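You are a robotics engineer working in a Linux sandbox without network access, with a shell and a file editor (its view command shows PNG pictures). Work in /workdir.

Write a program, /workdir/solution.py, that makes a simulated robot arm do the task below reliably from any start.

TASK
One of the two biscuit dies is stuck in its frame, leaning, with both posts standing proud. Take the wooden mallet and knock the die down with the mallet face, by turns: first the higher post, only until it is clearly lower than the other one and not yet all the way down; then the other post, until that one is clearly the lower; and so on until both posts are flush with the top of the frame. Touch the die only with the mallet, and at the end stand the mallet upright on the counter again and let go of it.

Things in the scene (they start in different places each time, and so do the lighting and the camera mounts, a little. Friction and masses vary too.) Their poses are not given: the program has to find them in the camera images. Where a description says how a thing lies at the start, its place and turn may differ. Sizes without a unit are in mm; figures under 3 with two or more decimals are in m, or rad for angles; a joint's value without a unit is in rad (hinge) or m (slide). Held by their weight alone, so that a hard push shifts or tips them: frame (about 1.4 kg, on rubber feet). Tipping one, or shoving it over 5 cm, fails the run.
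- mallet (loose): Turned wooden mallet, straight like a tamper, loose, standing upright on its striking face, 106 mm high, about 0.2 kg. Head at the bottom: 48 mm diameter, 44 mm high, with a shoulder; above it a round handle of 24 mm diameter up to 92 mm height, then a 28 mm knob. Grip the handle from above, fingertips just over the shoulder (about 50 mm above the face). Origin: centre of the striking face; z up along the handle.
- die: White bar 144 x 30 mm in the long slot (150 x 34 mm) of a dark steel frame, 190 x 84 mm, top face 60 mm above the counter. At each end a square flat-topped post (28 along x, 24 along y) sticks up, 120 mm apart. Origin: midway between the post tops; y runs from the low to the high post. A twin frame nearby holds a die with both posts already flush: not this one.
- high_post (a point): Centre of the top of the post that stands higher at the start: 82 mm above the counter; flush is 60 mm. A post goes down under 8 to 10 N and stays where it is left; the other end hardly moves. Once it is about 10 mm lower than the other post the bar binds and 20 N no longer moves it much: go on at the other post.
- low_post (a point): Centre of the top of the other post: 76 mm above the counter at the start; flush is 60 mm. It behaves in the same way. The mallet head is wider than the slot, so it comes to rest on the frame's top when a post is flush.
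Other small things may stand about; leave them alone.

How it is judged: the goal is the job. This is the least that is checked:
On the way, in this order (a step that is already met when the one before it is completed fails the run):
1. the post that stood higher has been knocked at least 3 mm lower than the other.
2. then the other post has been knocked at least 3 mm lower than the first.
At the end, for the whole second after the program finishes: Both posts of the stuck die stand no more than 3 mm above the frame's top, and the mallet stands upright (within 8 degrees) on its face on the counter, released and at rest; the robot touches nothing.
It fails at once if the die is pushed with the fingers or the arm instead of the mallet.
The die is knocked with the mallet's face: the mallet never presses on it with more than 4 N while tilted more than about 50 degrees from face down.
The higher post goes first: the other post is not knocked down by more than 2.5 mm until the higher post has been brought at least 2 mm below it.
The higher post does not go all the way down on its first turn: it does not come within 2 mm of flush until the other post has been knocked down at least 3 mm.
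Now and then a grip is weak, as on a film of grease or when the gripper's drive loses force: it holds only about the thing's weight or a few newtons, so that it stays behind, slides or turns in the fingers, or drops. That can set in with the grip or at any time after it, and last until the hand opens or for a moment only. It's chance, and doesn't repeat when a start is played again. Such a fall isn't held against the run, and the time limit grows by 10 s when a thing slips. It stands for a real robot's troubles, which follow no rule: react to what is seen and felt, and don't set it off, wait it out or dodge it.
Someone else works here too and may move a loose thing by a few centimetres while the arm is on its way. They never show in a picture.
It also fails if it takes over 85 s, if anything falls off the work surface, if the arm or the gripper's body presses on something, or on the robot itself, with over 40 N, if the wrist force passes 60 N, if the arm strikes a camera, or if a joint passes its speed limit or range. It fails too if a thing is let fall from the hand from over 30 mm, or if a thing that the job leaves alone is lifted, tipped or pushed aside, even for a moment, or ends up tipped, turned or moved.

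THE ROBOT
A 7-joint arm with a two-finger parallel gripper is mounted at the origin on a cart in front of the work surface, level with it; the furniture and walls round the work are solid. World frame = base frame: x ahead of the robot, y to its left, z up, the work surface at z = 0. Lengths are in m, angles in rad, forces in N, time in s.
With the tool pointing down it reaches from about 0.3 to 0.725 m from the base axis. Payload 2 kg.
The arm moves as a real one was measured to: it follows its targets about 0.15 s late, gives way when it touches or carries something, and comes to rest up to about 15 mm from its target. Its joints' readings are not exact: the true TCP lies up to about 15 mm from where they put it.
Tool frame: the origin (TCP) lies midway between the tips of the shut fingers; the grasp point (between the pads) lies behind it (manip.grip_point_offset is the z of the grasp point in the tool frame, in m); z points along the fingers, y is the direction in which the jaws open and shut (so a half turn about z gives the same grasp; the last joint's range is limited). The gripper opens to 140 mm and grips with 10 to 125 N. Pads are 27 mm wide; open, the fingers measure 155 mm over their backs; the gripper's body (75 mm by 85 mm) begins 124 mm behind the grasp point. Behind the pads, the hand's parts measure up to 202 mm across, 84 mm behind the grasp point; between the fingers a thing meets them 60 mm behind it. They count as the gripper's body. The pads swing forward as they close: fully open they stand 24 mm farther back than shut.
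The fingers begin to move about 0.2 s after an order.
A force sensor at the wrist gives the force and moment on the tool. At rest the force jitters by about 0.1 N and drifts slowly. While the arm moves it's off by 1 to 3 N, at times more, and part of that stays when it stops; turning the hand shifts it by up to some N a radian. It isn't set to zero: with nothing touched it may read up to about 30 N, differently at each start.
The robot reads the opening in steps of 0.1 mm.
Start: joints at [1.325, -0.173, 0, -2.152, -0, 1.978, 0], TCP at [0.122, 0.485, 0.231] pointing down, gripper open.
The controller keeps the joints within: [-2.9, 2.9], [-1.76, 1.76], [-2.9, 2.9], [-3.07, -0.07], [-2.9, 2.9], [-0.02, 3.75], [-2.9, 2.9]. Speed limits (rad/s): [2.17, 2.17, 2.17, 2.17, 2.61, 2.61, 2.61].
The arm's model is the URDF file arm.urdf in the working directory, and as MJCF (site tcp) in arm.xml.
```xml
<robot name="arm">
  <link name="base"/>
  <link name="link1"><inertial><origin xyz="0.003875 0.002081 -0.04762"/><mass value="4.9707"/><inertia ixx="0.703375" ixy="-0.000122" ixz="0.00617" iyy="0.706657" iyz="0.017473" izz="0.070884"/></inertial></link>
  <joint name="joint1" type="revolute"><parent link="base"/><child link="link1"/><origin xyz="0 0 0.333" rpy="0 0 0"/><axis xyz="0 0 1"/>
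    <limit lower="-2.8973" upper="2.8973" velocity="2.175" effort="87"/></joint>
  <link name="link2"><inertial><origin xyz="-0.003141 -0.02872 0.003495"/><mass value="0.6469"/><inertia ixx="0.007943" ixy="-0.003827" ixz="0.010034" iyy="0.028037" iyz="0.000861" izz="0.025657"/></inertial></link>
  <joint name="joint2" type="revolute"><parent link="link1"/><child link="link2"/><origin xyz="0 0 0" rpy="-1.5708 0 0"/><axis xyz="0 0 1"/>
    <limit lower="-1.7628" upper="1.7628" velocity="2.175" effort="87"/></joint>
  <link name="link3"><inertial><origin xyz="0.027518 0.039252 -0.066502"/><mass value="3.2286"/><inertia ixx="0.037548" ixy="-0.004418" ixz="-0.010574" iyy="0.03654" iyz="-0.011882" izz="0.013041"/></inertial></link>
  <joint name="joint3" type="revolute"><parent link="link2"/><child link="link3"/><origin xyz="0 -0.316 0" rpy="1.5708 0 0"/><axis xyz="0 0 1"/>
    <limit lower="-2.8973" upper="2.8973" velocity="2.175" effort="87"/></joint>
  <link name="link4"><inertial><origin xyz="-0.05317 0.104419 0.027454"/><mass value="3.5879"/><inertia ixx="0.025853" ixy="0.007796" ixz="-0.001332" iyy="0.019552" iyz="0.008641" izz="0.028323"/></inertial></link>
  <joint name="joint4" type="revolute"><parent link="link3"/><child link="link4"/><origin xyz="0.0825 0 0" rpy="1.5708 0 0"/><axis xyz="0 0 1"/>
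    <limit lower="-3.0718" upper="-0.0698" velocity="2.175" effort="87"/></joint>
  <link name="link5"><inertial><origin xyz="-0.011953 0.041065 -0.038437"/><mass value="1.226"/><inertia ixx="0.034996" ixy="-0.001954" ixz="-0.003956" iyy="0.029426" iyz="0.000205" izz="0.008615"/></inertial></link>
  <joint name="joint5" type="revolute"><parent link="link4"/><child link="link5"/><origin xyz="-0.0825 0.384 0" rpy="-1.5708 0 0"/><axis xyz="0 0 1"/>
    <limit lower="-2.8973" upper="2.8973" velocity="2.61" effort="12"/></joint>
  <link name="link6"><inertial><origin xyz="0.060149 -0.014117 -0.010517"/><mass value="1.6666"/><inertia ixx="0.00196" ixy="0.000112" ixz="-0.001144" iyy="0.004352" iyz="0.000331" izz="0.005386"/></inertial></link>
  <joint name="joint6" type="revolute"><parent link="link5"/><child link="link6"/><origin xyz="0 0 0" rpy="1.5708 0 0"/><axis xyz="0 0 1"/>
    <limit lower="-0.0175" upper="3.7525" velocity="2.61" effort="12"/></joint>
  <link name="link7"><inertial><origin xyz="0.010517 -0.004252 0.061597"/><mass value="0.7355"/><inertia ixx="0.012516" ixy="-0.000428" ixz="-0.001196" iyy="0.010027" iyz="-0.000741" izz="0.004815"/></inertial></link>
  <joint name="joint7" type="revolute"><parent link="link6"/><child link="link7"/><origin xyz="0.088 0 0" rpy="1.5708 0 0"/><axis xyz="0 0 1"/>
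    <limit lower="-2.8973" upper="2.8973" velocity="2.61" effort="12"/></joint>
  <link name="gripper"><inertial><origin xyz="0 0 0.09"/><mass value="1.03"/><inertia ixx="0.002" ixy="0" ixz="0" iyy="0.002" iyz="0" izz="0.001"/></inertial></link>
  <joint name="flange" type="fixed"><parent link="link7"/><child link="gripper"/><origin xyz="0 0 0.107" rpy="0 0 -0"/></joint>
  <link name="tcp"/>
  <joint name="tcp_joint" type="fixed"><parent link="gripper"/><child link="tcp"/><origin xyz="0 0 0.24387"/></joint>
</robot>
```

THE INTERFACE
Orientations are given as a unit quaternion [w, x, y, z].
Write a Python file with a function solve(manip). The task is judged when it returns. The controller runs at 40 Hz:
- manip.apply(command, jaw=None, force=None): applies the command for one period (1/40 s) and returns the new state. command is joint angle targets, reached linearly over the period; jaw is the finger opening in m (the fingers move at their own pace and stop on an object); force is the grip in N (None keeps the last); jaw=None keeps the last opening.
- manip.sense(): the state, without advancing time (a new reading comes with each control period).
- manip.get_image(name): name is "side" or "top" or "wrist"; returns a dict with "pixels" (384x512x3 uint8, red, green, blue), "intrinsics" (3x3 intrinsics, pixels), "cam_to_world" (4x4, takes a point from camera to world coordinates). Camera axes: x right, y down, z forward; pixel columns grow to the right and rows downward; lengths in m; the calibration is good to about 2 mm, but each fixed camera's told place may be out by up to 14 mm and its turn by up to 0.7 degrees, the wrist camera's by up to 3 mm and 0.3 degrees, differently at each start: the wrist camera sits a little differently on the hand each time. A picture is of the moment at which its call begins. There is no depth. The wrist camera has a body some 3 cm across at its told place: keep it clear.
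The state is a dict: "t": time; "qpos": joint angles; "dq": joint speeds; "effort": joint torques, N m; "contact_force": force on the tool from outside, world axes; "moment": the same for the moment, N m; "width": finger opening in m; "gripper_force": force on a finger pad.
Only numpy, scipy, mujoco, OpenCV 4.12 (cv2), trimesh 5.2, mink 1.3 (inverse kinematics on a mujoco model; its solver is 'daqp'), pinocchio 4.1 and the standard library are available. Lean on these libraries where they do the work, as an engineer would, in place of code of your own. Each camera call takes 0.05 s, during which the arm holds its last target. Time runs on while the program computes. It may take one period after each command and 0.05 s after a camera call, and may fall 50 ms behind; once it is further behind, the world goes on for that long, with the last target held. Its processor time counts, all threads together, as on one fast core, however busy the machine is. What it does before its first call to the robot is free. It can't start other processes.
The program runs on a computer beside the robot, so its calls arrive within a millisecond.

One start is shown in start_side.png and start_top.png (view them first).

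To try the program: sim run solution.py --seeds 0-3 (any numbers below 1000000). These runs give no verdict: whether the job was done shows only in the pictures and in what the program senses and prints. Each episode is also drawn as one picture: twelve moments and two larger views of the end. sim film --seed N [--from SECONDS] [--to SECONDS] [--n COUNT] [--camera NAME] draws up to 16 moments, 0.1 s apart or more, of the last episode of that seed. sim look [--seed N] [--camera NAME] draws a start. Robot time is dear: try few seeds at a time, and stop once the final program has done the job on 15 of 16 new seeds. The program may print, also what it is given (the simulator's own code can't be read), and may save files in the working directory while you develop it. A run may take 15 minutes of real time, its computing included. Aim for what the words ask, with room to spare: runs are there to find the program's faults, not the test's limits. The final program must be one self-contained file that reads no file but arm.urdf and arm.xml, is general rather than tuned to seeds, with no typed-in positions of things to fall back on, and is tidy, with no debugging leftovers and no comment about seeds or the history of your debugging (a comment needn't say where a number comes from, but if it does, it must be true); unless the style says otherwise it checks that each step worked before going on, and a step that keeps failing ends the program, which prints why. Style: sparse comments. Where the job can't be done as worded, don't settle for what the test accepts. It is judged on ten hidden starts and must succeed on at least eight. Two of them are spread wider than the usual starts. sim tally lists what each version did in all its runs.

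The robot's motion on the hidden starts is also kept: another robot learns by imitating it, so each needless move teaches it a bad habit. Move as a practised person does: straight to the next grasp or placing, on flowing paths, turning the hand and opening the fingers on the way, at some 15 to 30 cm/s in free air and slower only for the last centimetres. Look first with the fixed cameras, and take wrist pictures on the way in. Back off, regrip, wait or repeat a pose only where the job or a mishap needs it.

View /workdir/start_side.png

View /workdir/start_top.png

```bash
cd /workdir; ls -la; cat arm.xml; sim --help; sim run --help; sim look --help; sim film --help; nproc; which python python3
```

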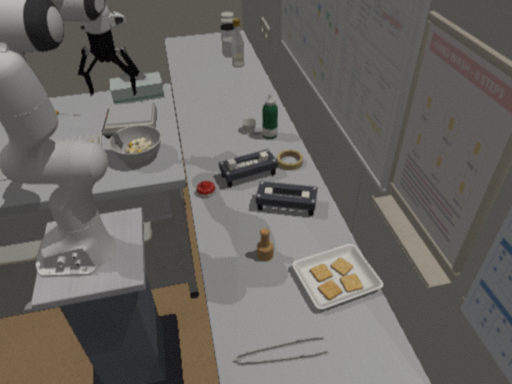

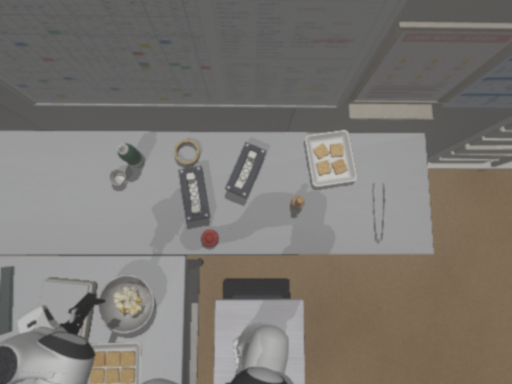

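```text
total 508
drwxr-xr-x  3 agent agent   4096 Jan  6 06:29 .
drwxr-xr-x 23 root  root    4096 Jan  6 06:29 ..
-rw-r--r--  1 agent agent   3564 Jan  1  1970 arm.urdf
-rw-r--r--  1 agent agent   2537 Jan  1  1970 arm.xml
drwxr-xr-x  2 agent agent   4096 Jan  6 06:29 pics
-rw-r--r--  1 agent agent 295028 Jan  1  1970 start_side.png
-rw-r--r--  1 agent agent 197544 Jan  1  1970 start_top.png
<mujoco model="arm">
  <compiler angle="radian" eulerseq="XYZ"/>
  <worldbody>
    <body name="link1" pos="0 0 0.333" euler="0 0 0">
      <joint name="joint1" axis="0 0 1" range="-2.8973 2.8973" armature="0.135"/>
      <inertial pos="0.003875 0.002081 -0.04762" mass="4.9707" fullinertia="0.703375 0.706657 0.070884 -0.000122 0.00617 0.017473"/>
      <body name="link2" pos="0 0 0" euler="-1.5708 0 0">
        <joint name="joint2" axis="0 0 1" range="-1.7628 1.7628" armature="0.271"/>
        <inertial pos="-0.003141 -0.02872 0.003495" mass="0.6469" fullinertia="0.007943 0.028037 0.025657 -0.003827 0.010034 0.000861"/>
        <body name="link3" pos="0 -0.316 0" euler="1.5708 0 0">
          <joint name="joint3" axis="0 0 1" range="-2.8973 2.8973" armature="0.0984"/>
          <inertial pos="0.027518 0.039252 -0.066502" mass="3.2286" fullinertia="0.037548 0.03654 0.013041 -0.004418 -0.010574 -0.011882"/>
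          <body name="link4" pos="0.0825 0 0" euler="1.5708 0 0">
            <joint name="joint4" axis="0 0 1" range="-3.0718 -0.0698" armature="0.0771"/>
            <inertial pos="-0.05317 0.104419 0.027454" mass="3.5879" fullinertia="0.025853 0.019552 0.028323 0.007796 -0.001332 0.008641"/>
            <body name="link5" pos="-0.0825 0.384 0" euler="-1.5708 0 0">
              <joint name="joint5" axis="0 0 1" range="-2.8973 2.8973" armature="0.0378"/>
              <inertial pos="-0.011953 0.041065 -0.038437" mass="1.226" fullinertia="0.034996 0.029426 0.008615 -0.001954 -0.003956 0.000205"/>
              <body name="link6" pos="0 0 0" euler="1.5708 0 0">
                <joint name="joint6" axis="0 0 1" range="-0.0175 3.7525" armature="0.0402"/>
                <inertial pos="0.060149 -0.014117 -0.010517" mass="1.6666" fullinertia="0.00196 0.004352 0.005386 0.000112 -0.001144 0.000331"/>
                <body name="link7" pos="0.088 0 0" euler="1.5708 0 0">
                  <joint name="joint7" axis="0 0 1" range="-2.8973 2.8973" armature="0.0228"/>
                  <inertial pos="0.010517 -0.004252 0.061597" mass="0.7355" fullinertia="0.012516 0.010027 0.004815 -0.000428 -0.001196 -0.000741"/>
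                  <body name="gripper" pos="0 0 0.107" euler="0 0 -0">
                    <inertial pos="0 0 0.090" mass="1.03" diaginertia="0.002 0.002 0.001"/>
                    <site name="tcp" pos="0 0 0.24387"/>
                  </body>
                </body>
              </body>
            </body>
          </body>
        </body>
      </body>
    </body>
  </worldbody>
</mujoco>usage: sim [-h] {run,look,film,tally} ...

positional arguments:
  {run,look,film,tally}

options:
  -h, --help            show this help message and exit
usage: sim run [-h] [--seeds SEEDS] [--film] program

positional arguments:
  program

options:
  -h, --help     show this help message and exit
  --seeds SEEDS
  --film
usage: sim look [-h] [--seed SEED] [--camera CAMERA]

options:
  -h, --help       show this help message and exit
  --seed SEED
  --camera CAMERA
usage: sim film [-h] [--seed SEED] [--from START] [--to STOP] [--n N]
                [--camera CAMERA]

options:
  -h, --help       show this help message and exit
  --seed SEED
  --from START
  --to STOP
  --n N
  --camera CAMERA
4
/bin/python
/bin/python3
```

```bash
cd /workdir; for s in 0 1 2; do sim look --seed $s; done; sim look --seed 0 --camera wrist; ls pics; sim tally; python -c "import matplotlib; print(matplotlib.__version__)"; python -V
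```

```text
picture: /workdir/pics/look_1.png
picture: /workdir/pics/look_2.png
picture: /workdir/pics/look_3.png
picture: /workdir/pics/look_4.png
look_1.png
look_2.png
look_3.png
look_4.png
no runs yet
Python 3.13.15
Traceback (most recent call last):
  File "<string>", line 1, in <module>
    import matplotlib; print(matplotlib.__version__)
    ^^^^^^^^^^^^^^^^^
ModuleNotFoundError: No module named 'matplotlib'
```

View /workdir/pics/look_1.png

View /workdir/pics/look_2.png

View /workdir/pics/look_4.png

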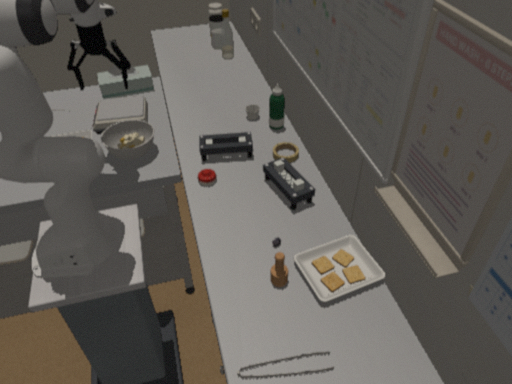

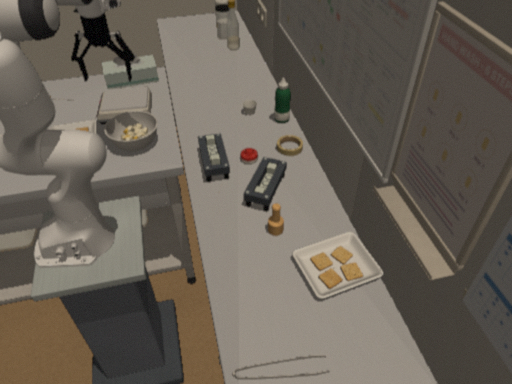

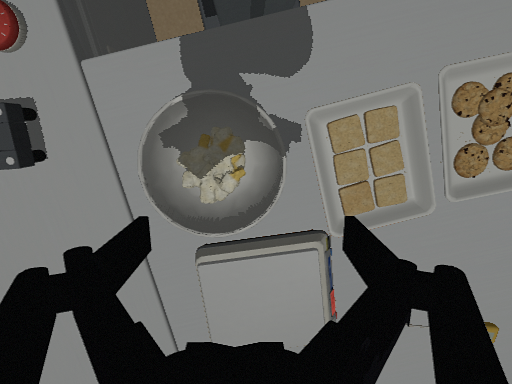

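```bash
cd /workdir; mkdir -p data; cat > probe0.py <<'E'
import numpy as np, pickle, time, os
def solve(manip):
    s=manip.sense()
    d={n:manip.get_image(n) for n in ("side","top","wrist")}
    d['state']=s
    k=len([f for f in os.listdir('data') if f.startswith('start')])
    pickle.dump(d,open(f'data/start_{time.time():.3f}.pkl','wb'))
    np.set_printoptions(precision=4,suppress=True)
    if k==0:
        print(s, manip.grip_point_offset, dir(manip))
        for n in ("side","top","wrist"): print(n,d[n]['intrinsics'],d[n]['cam_to_world'])
E
time sim run probe0.py --seeds 0-0; ls data pics
```

```text
seed 0: ran (1.45 s)
  peaks (forces smoothed over 0.04 s; joint_speed as a share of its limit): {'wrist_N': 0.04, 'joint_speed': 0.0}
  printed:
    {'t': 0.0, 'qpos': array([ 1.325 , -0.1709,  0.    , -2.1516, -0.    ,  1.9785,  0.    ]), 'dq': array([-0.0032, -0.0017, -0.0031, -0.0005,  0.0013,  0.0049,  0.0003]), 'effort': array([ -0.0142, -26.3366,  -0.182 ,  24.2351,   0.6584,   2.6284,
            -0.0542]), 'contact_force': array([  4.544 ,   8.5157, -14.2498]), 'moment': array([ 0.2215, -0.2886, -0.1047]), 'gripper_force': 0.0, 'width': 0.14003900000000002} -0.0188 ['Unreachable', '__class__', '__delattr__', '__dict__', '__dir__', '__doc__', '__eq__', '__format__', '__ge__', '__getattribute__', '__getstate__', '__gt__', '__hash__', '__init__', '__init_subclass__', '__le__', '__lt__', '__module__', '__ne__', '__new__', '__reduce__', '__reduce_ex__', '__repr__', '__setattr__', '__sizeof__', '__str__', '__subclasshook__', '__weakref__', 'apply', 'get_image', 'grip_point_offset', 'sense']
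    side [[432.4446   0.     258.5394]
     [  0.     432.4446 195.1349]
     [  0.       0.       1.    ]] [[ 0.9654 -0.1932  0.1754  0.2826]
     [-0.2598 -0.6492  0.7148 -0.928 ]
     [-0.0243 -0.7356 -0.677   0.9607]
     [ 0.      0.      0.      1.    ]]
    top [[369.5759   0.     259.1864]
     [  0.     369.5759 189.7358]
     [  0.       0.       1.    ]] [[-0.0031 -0.9893  0.1455  0.3479]
     [-1.      0.0028 -0.0019  0.0335]
     [ 0.0014 -0.1455 -0.9894  1.381 ]
     [ 0.      0.      0.      1.    ]]
    wrist [[291.5531   0.     256.7383]
     [  0.     291.5531 190.4463]
     [  0.       0.       1.    ]] [[-0.9702  0.2354  0.0571  0.0938]
     [ 0.2422  0.9444  0.2225  0.4137]
     [-0.0015  0.2297 -0.9733  0.4547]
     [ 0.      0.      0.      1.    ]]
1 run
data:
start_1799217044.889.pkl

pics:
look_1.png
look_2.png
look_3.png
look_4.png

real	0m4.579s
user	0m0.035s
sys	0m0.004s
```

```bash
cd /workdir; mv data/start_*.pkl data/s0.pkl; sed -i 's/if k==0/if False/' probe0.py; for s in 1 2 3 4 5 6 7 8 9 10 11; do sim run probe0.py --seeds $s-$s >/dev/null; mv data/start_*.pkl data/s$s.pkl; done
cat > v.py <<'E'
import pickle,cv2,numpy as np
def ortho(im,z=0.06,res=0.0015):
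    xs=np.arange(0.8,0.25,-res); ys=np.arange(0.5,-0.45,-res)
    Y,X=np.meshgrid(ys,xs); P=np.stack([X,Y,np.full_like(X,z)],-1)
    T=im['cam_to_world'];c=(P-T[:3,3])@T[:3,:3];uv=c@im['intrinsics'].T;uv=(uv[...,:2]/uv[...,2:]).astype(np.float32)
    return cv2.remap(im['pixels'],uv[...,0],uv[...,1],cv2.INTER_CUBIC)
if __name__=='__main__':
  for n in('top','side'):
    o=[ortho(pickle.load(open(f'data/s{i}.pkl','rb'))[n]) for i in range(12)]
    cv2.imwrite(f'pics/o_{n}.png',np.vstack([np.hstack(o[i:i+3]) for i in range(0,12,3)])[...,::-1])
E
python v.py
```

View /workdir/pics/o_top.png

View /workdir/pics/o_side.png

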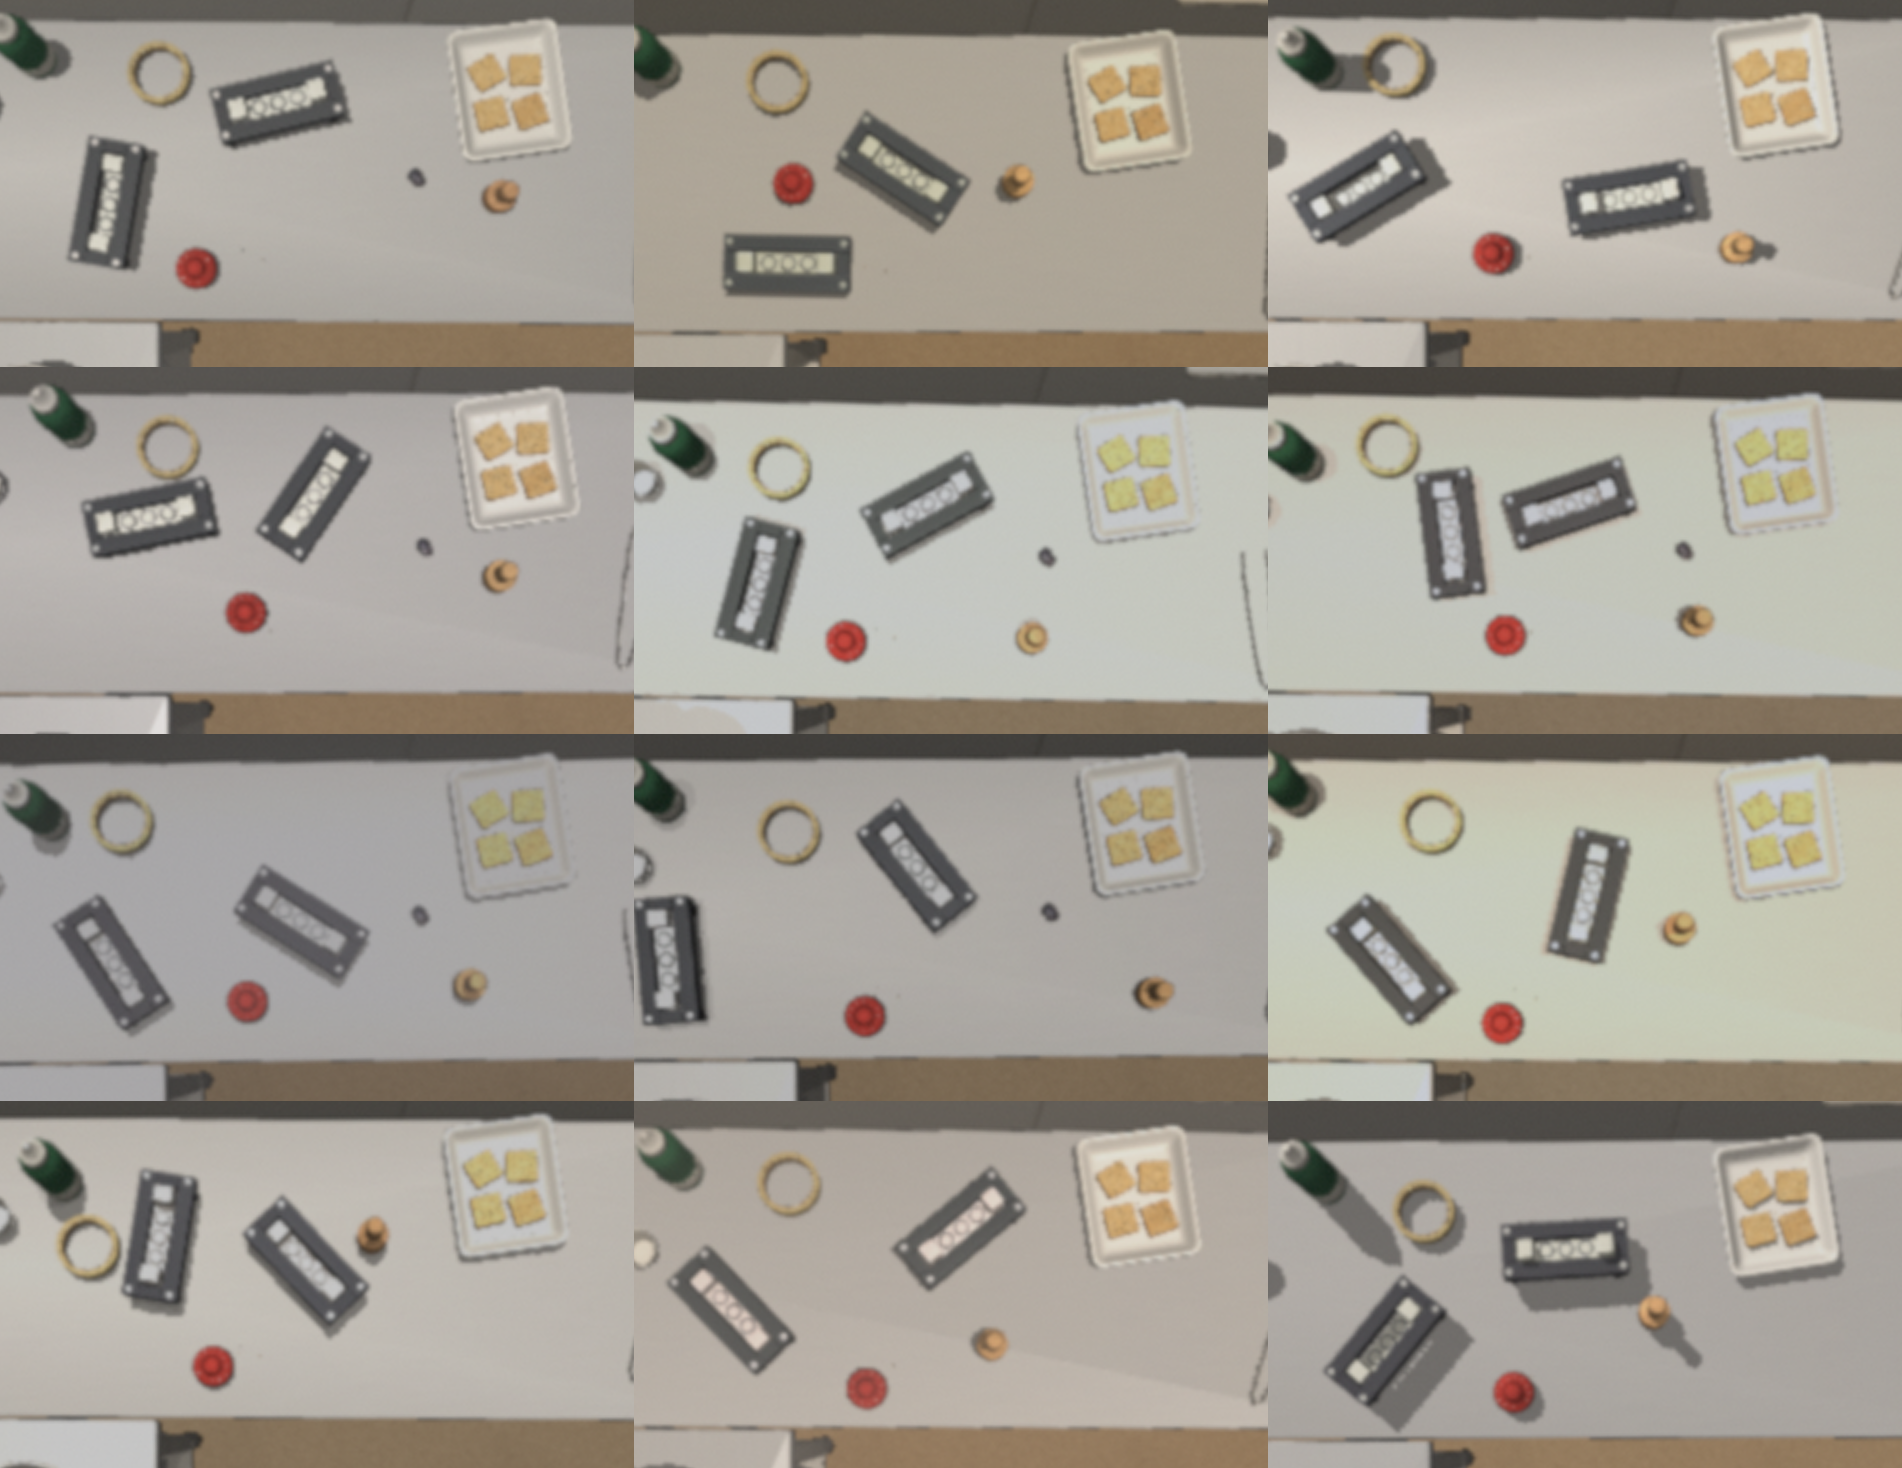

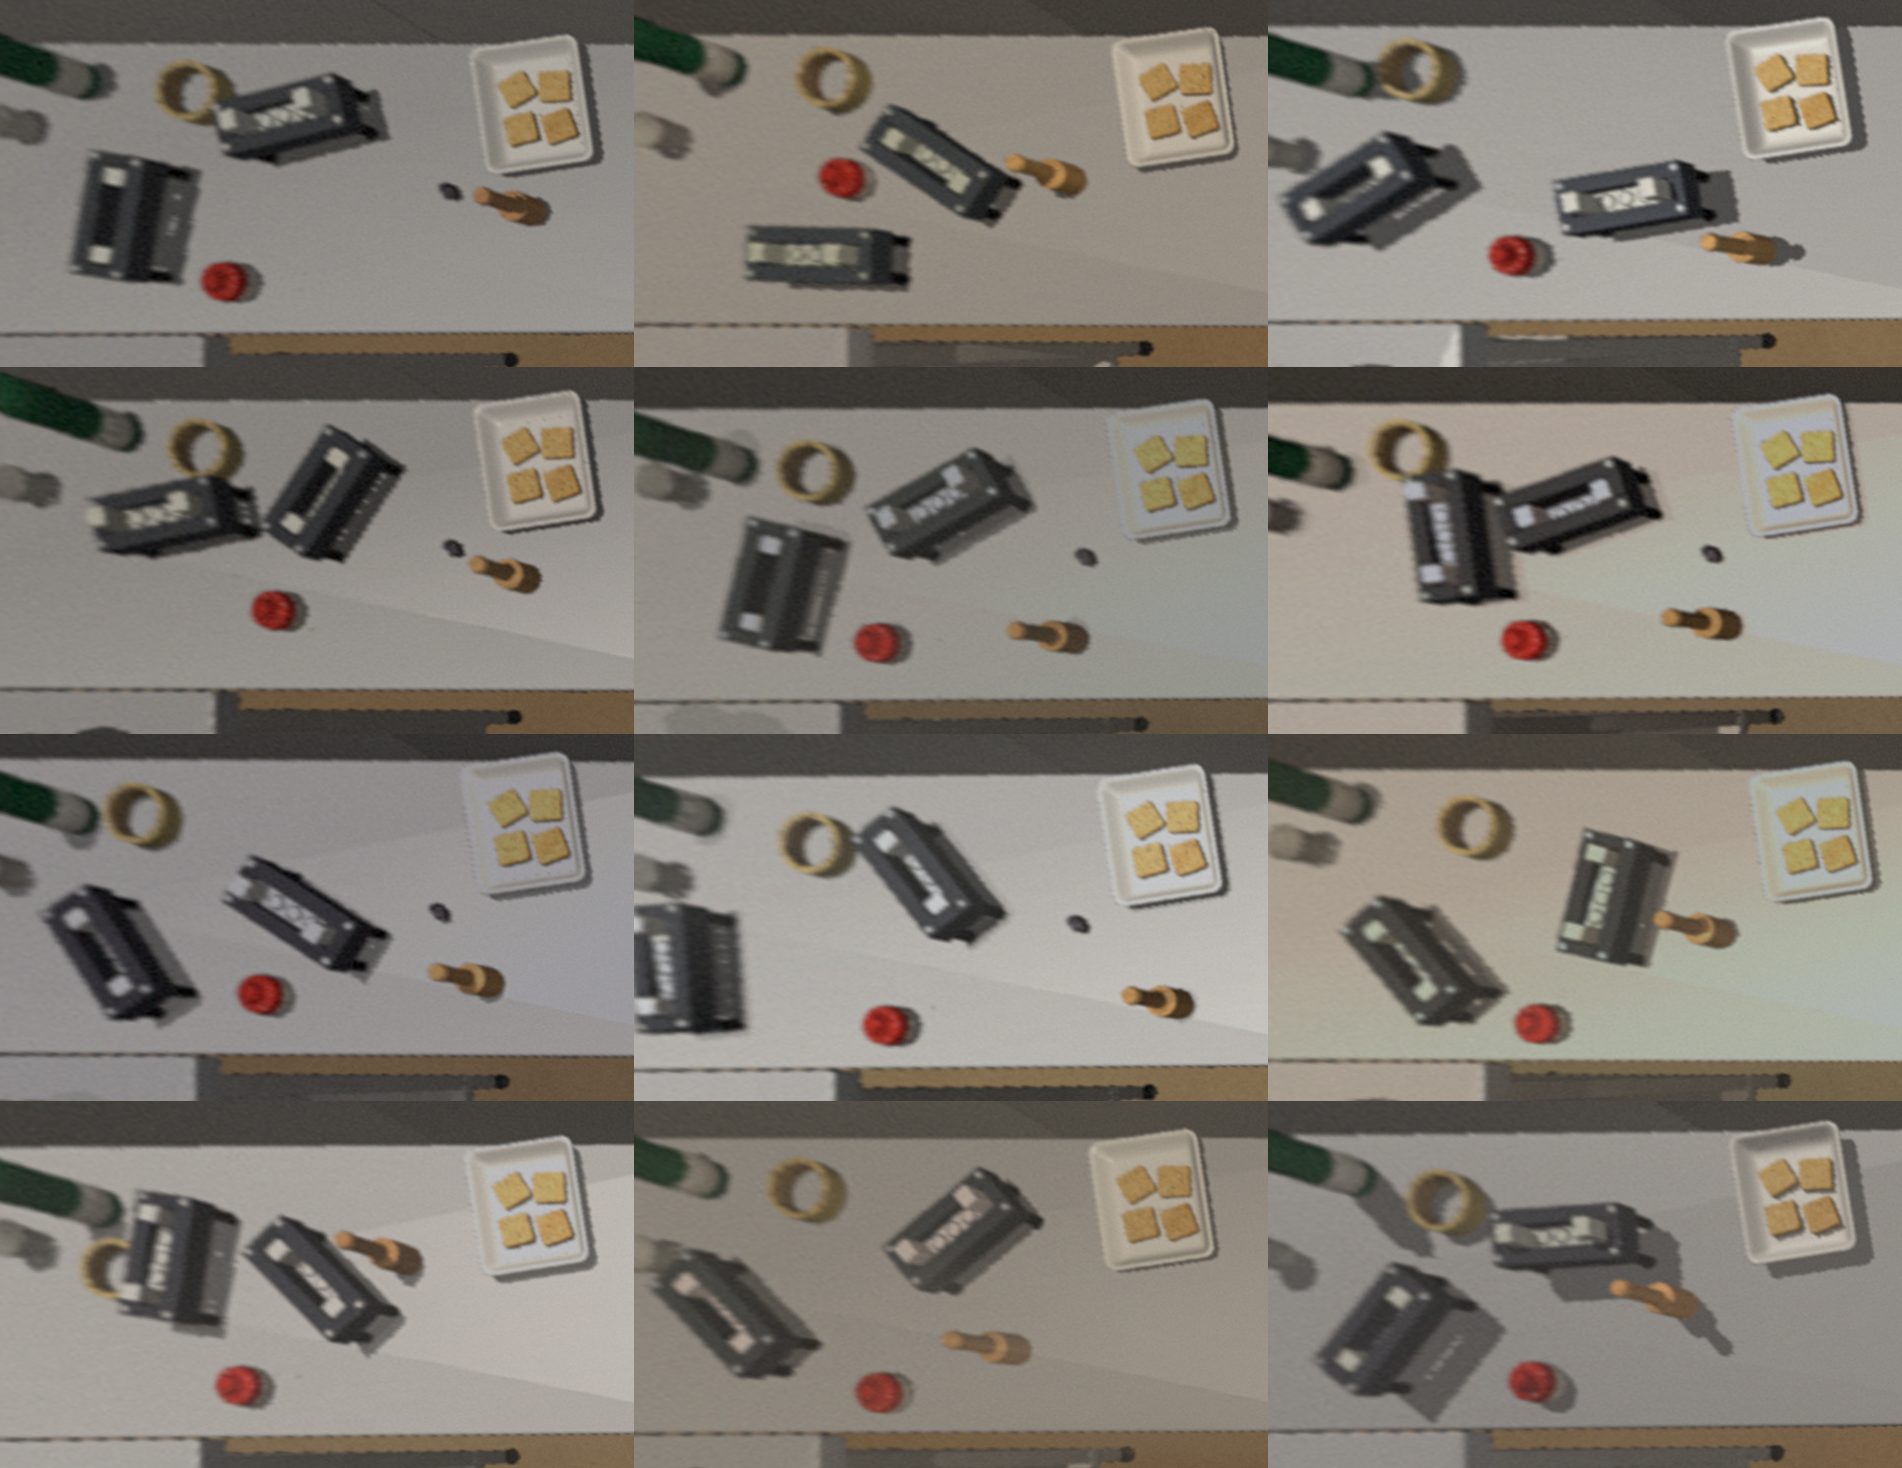

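```bash
cd /workdir; cat > coarse.py <<'E'
import numpy as np, cv2
FRAME_Z=0.06
def project(im,P):
    T=im['cam_to_world'];c=(np.asarray(P)-T[:3,3])@T[:3,:3];uv=c@im['intrinsics'].T
    return uv[...,:2]/uv[...,2:]
RES=0.003; X0,Y0=0.22,-0.60; NX,NY=200,420
def plan_view(im,pix,z):
    g=np.float32([[0,0],[NX,0],[NX,NY],[0,NY]])
    uv=project(im,np.c_[g*RES+(X0,Y0),np.full(4,z)])
    H=cv2.getPerspectiveTransform(g,np.float32(uv))
    return cv2.warpPerspective(pix,H,(NX,NY),flags=cv2.INTER_LINEAR|cv2.WARP_INVERSE_MAP,borderMode=cv2.BORDER_REPLICATE)
def find_frames(im):
    g=np.log(plan_view(im,cv2.cvtColor(im['pixels'],cv2.COLOR_RGB2GRAY),FRAME_Z).astype(np.float32)+20)
    n=39; yy,xx=np.mgrid[-n:n+1,-n:n+1]*RES
    angs=np.radians(np.arange(0,180,7.5)); R=[]
    for a in angs:
        l=abs(xx*np.cos(a)+yy*np.sin(a)); w=abs(-xx*np.sin(a)+yy*np.cos(a))
        body=(l<.095)&(w<.042); bar=(l<.072)&(w<.013); ring=(l<.107)&(w<.054)&~body; steel=body&~((l<.076)&(w<.018))
        t=.5*bar/bar.sum()+.5*ring/ring.sum()-steel/steel.sum()
        R.append(cv2.filter2D(g,-1,t.astype(np.float32),borderType=cv2.BORDER_REPLICATE))
    R=np.array(R); out=[]
    for _ in range(3):
        k,j,i=np.unravel_index(R.argmax(),R.shape); out.append((X0+i*RES,Y0+j*RES,angs[k],R[k,j,i]))
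        R[:,np.hypot(*np.ogrid[-j:NY-j,-i:NX-i])*RES<.085]=-9
    return out
if __name__=='__main__':
    import pickle,time
    np.set_printoptions(precision=3,suppress=True)
    for s in range(12):
        d=pickle.load(open(f'data/s{s}.pkl','rb'));t=time.process_time();f=find_frames(d['top']);print(s,np.array(f).ravel(),time.process_time()-t)
    o=[]
    for n in ('top','side'):
      row=[]
      for s in range(12):
        d=pickle.load(open(f'data/s{s}.pkl','rb'))[n]
        p=d['pixels'].astype(np.float32)
        ref=np.median(plan_view(d,p,0)[100:330,50:150].reshape(-1,3),0)
        L=np.log((p+4)/(ref+4))
        rg=L[...,0]-L[...,1]; gb=L[...,1]-L[...,2]
        v=np.dstack([rg*300,gb*300,0*rg]).clip(0,255).astype(np.uint8)
        row.append(v[100:330,150:420][...,::-1])
      o+= [np.hstack(row[:6]),np.hstack(row[6:])]
    cv2.imwrite('pics/c.png',np.vstack(o))
E
python coarse.py
```

View /workdir/pics/c.png

```text
0 [0.646 0.081 1.833 0.462 0.496 0.336 3.011 0.456 0.754 0.381 1.571 0.184] 0.13931819700000003
1 [0.406 0.27  1.571 0.457 0.544 0.099 1.047 0.45  0.733 0.393 1.571 0.2  ] 0.117435022
2 [ 0.502 -0.042  1.702  0.525  0.517  0.366  2.094  0.442  0.754  0.354
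  1.702  0.214] 0.11227886500000006
3 [0.607 0.03  2.487 0.55  0.574 0.276 1.833 0.515 0.223 0.264 0.    0.227] 0.11161602500000001
4 [0.475 0.312 2.88  0.495 0.592 0.06  2.094 0.469 0.22  0.279 0.    0.214] 0.11946893199999997
5 [0.553 0.228 0.131 0.525 0.595 0.048 1.833 0.517 0.565 0.129 1.963 0.236] 0.12175471299999985
6 [0.457 0.333 0.524 0.402 0.517 0.048 1.047 0.36  0.22  0.267 0.    0.18 ] 0.12277290299999999
7 [0.601 0.078 0.654 0.518 0.46  0.45  0.131 0.454 0.745 0.396 1.571 0.232] 0.12261744399999985
8 [0.559 0.021 2.88  0.509 0.46  0.315 0.654 0.485 0.748 0.396 1.571 0.245] 0.11672920900000006
9 [0.556 0.042 0.785 0.468 0.595 0.261 3.011 0.444 0.235 0.282 0.    0.211] 0.12195863299999998
10 [0.487 0.354 0.785 0.47  0.61  0.009 2.225 0.45  0.22  0.282 0.    0.164] 0.12676284699999996
11 [0.577 0.054 1.702 0.468 0.439 0.324 2.487 0.438 0.685 0.363 0.785 0.205] 0.12719890699999992
```

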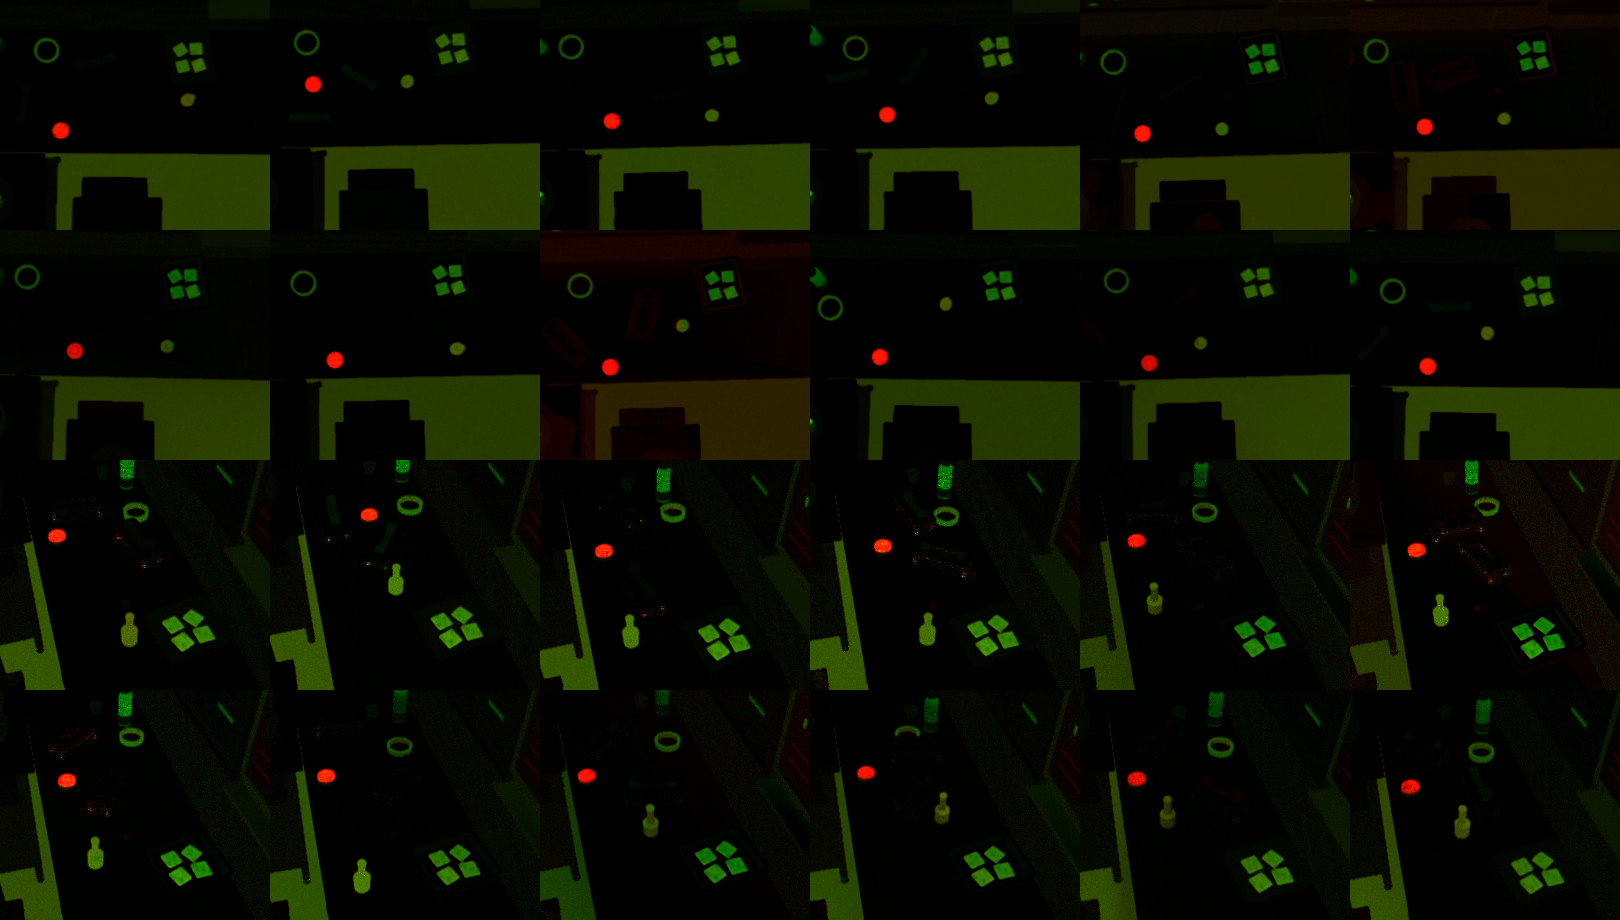

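```bash
cd /workdir; cat > part_mallet.py <<'E'
def backproject(im,uv,z):
    T=im['cam_to_world'];d=T[:3,:3]@np.linalg.solve(im['intrinsics'],[uv[0],uv[1],1.]);return T[:3,3]+d*(z-T[2,3])/d[2]
def wood(im):
    p=cv2.GaussianBlur(im['pixels'],(0,0),.7).astype(np.float32)
    L=np.log((p+4)/(np.median(p[::4,::4].reshape(-1,3),0)+4))
    rg=L[...,0]-L[...,1]; gb=L[...,1]-L[...,2]
    return ((rg+gb>.35)&(rg>.1)&(gb>.1)).astype(np.uint8)
C=np.c_[np.cos(np.arange(20)*np.pi/10),np.sin(np.arange(20)*np.pi/10),np.zeros(20)]
def sil(im,xy):
    m=np.zeros((384,512),np.uint8)
    for r,a,b in((.024,0,.044),(.012,.044,.092),(.014,.092,.106)):
        P=np.r_[C*r+[*xy,a],C*r+[*xy,b]]
        cv2.fillConvexPoly(m,cv2.convexHull(np.int32(project(im,P)*16)),1,shift=4)
    return m
def cands(im):
    n,lab,st,cen=cv2.connectedComponentsWithStats(wood(im)); o=[]
    for k in range(1,n):
        if not 60<st[k,4]<1500: continue
        xy=backproject(im,cen[k],.04)[:2]
        if not .25<np.hypot(*xy)<.8: continue
        s=sil(im,xy)>0;b=lab==k
        o.append(((s&b).sum()/(s|b).sum(),xy))
    return o
def find_mallet(top,side):
    best=max(((a+b-np.linalg.norm(p-q)*3,tuple(p)) for a,p in cands(top) for b,q in cands(side)))
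    return np.array(best[1]),best[0]
E
sed '/^if __name__/,$d' coarse.py > base.py; cat part_mallet.py >> base.py
cat > t.py <<'E'
from base import *
import pickle
for s in range(12):
    d=pickle.load(open(f'data/s{s}.pkl','rb'));print(s,find_mallet(d['top'],d['side']))
E
python t.py
cat base.py > probe1.py; cat >> probe1.py <<'E'
import mujoco, mink, pickle, time
model=mujoco.MjModel.from_xml_path('arm.xml'); cfg=mink.Configuration(model); dat=mujoco.MjData(model)
task=mink.FrameTask('tcp','site',1.,.5); post=mink.PostureTask(model,[0,0,.03,0,0,0,0]); post.set_target(np.zeros(7))
def fk(q):
    dat.qpos[:]=q; mujoco.mj_kinematics(model,dat); return dat.site_xpos[0].copy(),dat.site_xmat[0].reshape(3,3).copy()
def down(y): return np.array([[np.cos(y),np.sin(y),0],[np.sin(y),-np.cos(y),0],[0,0,-1]])
def ik(p,y):
    task.set_target(mink.SE3.from_rotation_and_translation(mink.SO3.from_matrix(down(y)),p))
    for _ in range(3): cfg.integrate_inplace(mink.solve_ik(cfg,[task,post],1.,'daqp',damping=1e-6,limits=[]),1.)
    return cfg.q.copy()
def solve(manip):
    log=[];pics=[]
    top=manip.get_image('top');side=manip.get_image('side')
    fr=sorted(find_frames(top)[:2],key=lambda f:-f[1]); m,_=find_mallet(top,side)
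    s=manip.sense(); cfg.update(s['qpos']); p,R=fk(s['qpos']); cur=np.r_[p,np.arctan2(R[1,0],R[0,0])]; print(cur,R)
    def step(x,**k):
        q=ik(x[:3],x[3]); s=manip.apply(q,**k); log.append(dict(s,cmd=q,x=x.copy(),p=fk(s['qpos'])[0])); return s
    def snap(): s=manip.sense(); pics.append(dict(manip.get_image('wrist'),state=s))
    def go(x,T,every=0,**k):
        nonlocal cur
        n=int(T*40)
        for i in range(1,n+1):
            u=i/n; step(cur+(x-cur)*(3*u*u-2*u**3),**k)
            if every and i%every==0: snap()
        cur=np.array(x)
    a=np.arctan2(m[1],m[0])
    mid=(np.array(fr[0][:2])+fr[1][:2])/2
    go(np.r_[mid,.2,np.arctan2(mid[1],mid[0])],2.2,12)
    go(np.r_[m,.16,a],2.2,12,jaw=.08); go(cur,1.,20)
    go(np.r_[m,.12,a],.6); go(cur,1.,40)
    pickle.dump(dict(log=log,pics=pics,top=top,side=side,fr=fr,m=m),open('data/p1.pkl','wb'))
E
sim run probe1.py --seeds 0-0
```

```text
seed 0: stopped at 0.10 s: the program stopped with an error, or used up its computing time (0.1 s)
  peaks (forces smoothed over 0.04 s; joint_speed as a share of its limit): {'wrist_N': 0.03, 'joint_speed': 0.0}
  printed:
    Traceback (most recent call last):
      File "/workdir/probe1.py", line 65, in solve
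        fr=sorted(find_frames(top)[:2],key=lambda f:-f[1]); m,_=find_mallet(top,side)
                                                                ~~~~~~~~~~~^^^^^^^^^^
      File "/workdir/probe1.py", line 50, in find_mallet
        best=max(((a+b-np.linalg.norm(p-q)*3,tuple(p)) for a,p in cands(top) for b,q in cands(side)))
    ValueError: max() iterable argument is empty
1 run
Traceback (most recent call last):
  File "/workdir/t.py", line 4, in <module>
    d=pickle.load(open(f'data/s{s}.pkl','rb'));print(s,find_mallet(d['top'],d['side']))
                                                       ~~~~~~~~~~~^^^^^^^^^^^^^^^^^^^^
  File "/workdir/base.py", line 50, in find_mallet
    best=max(((a+b-np.linalg.norm(p-q)*3,tuple(p)) for a,p in cands(top) for b,q in cands(side)))
ValueError: max() iterable argument is empty
```

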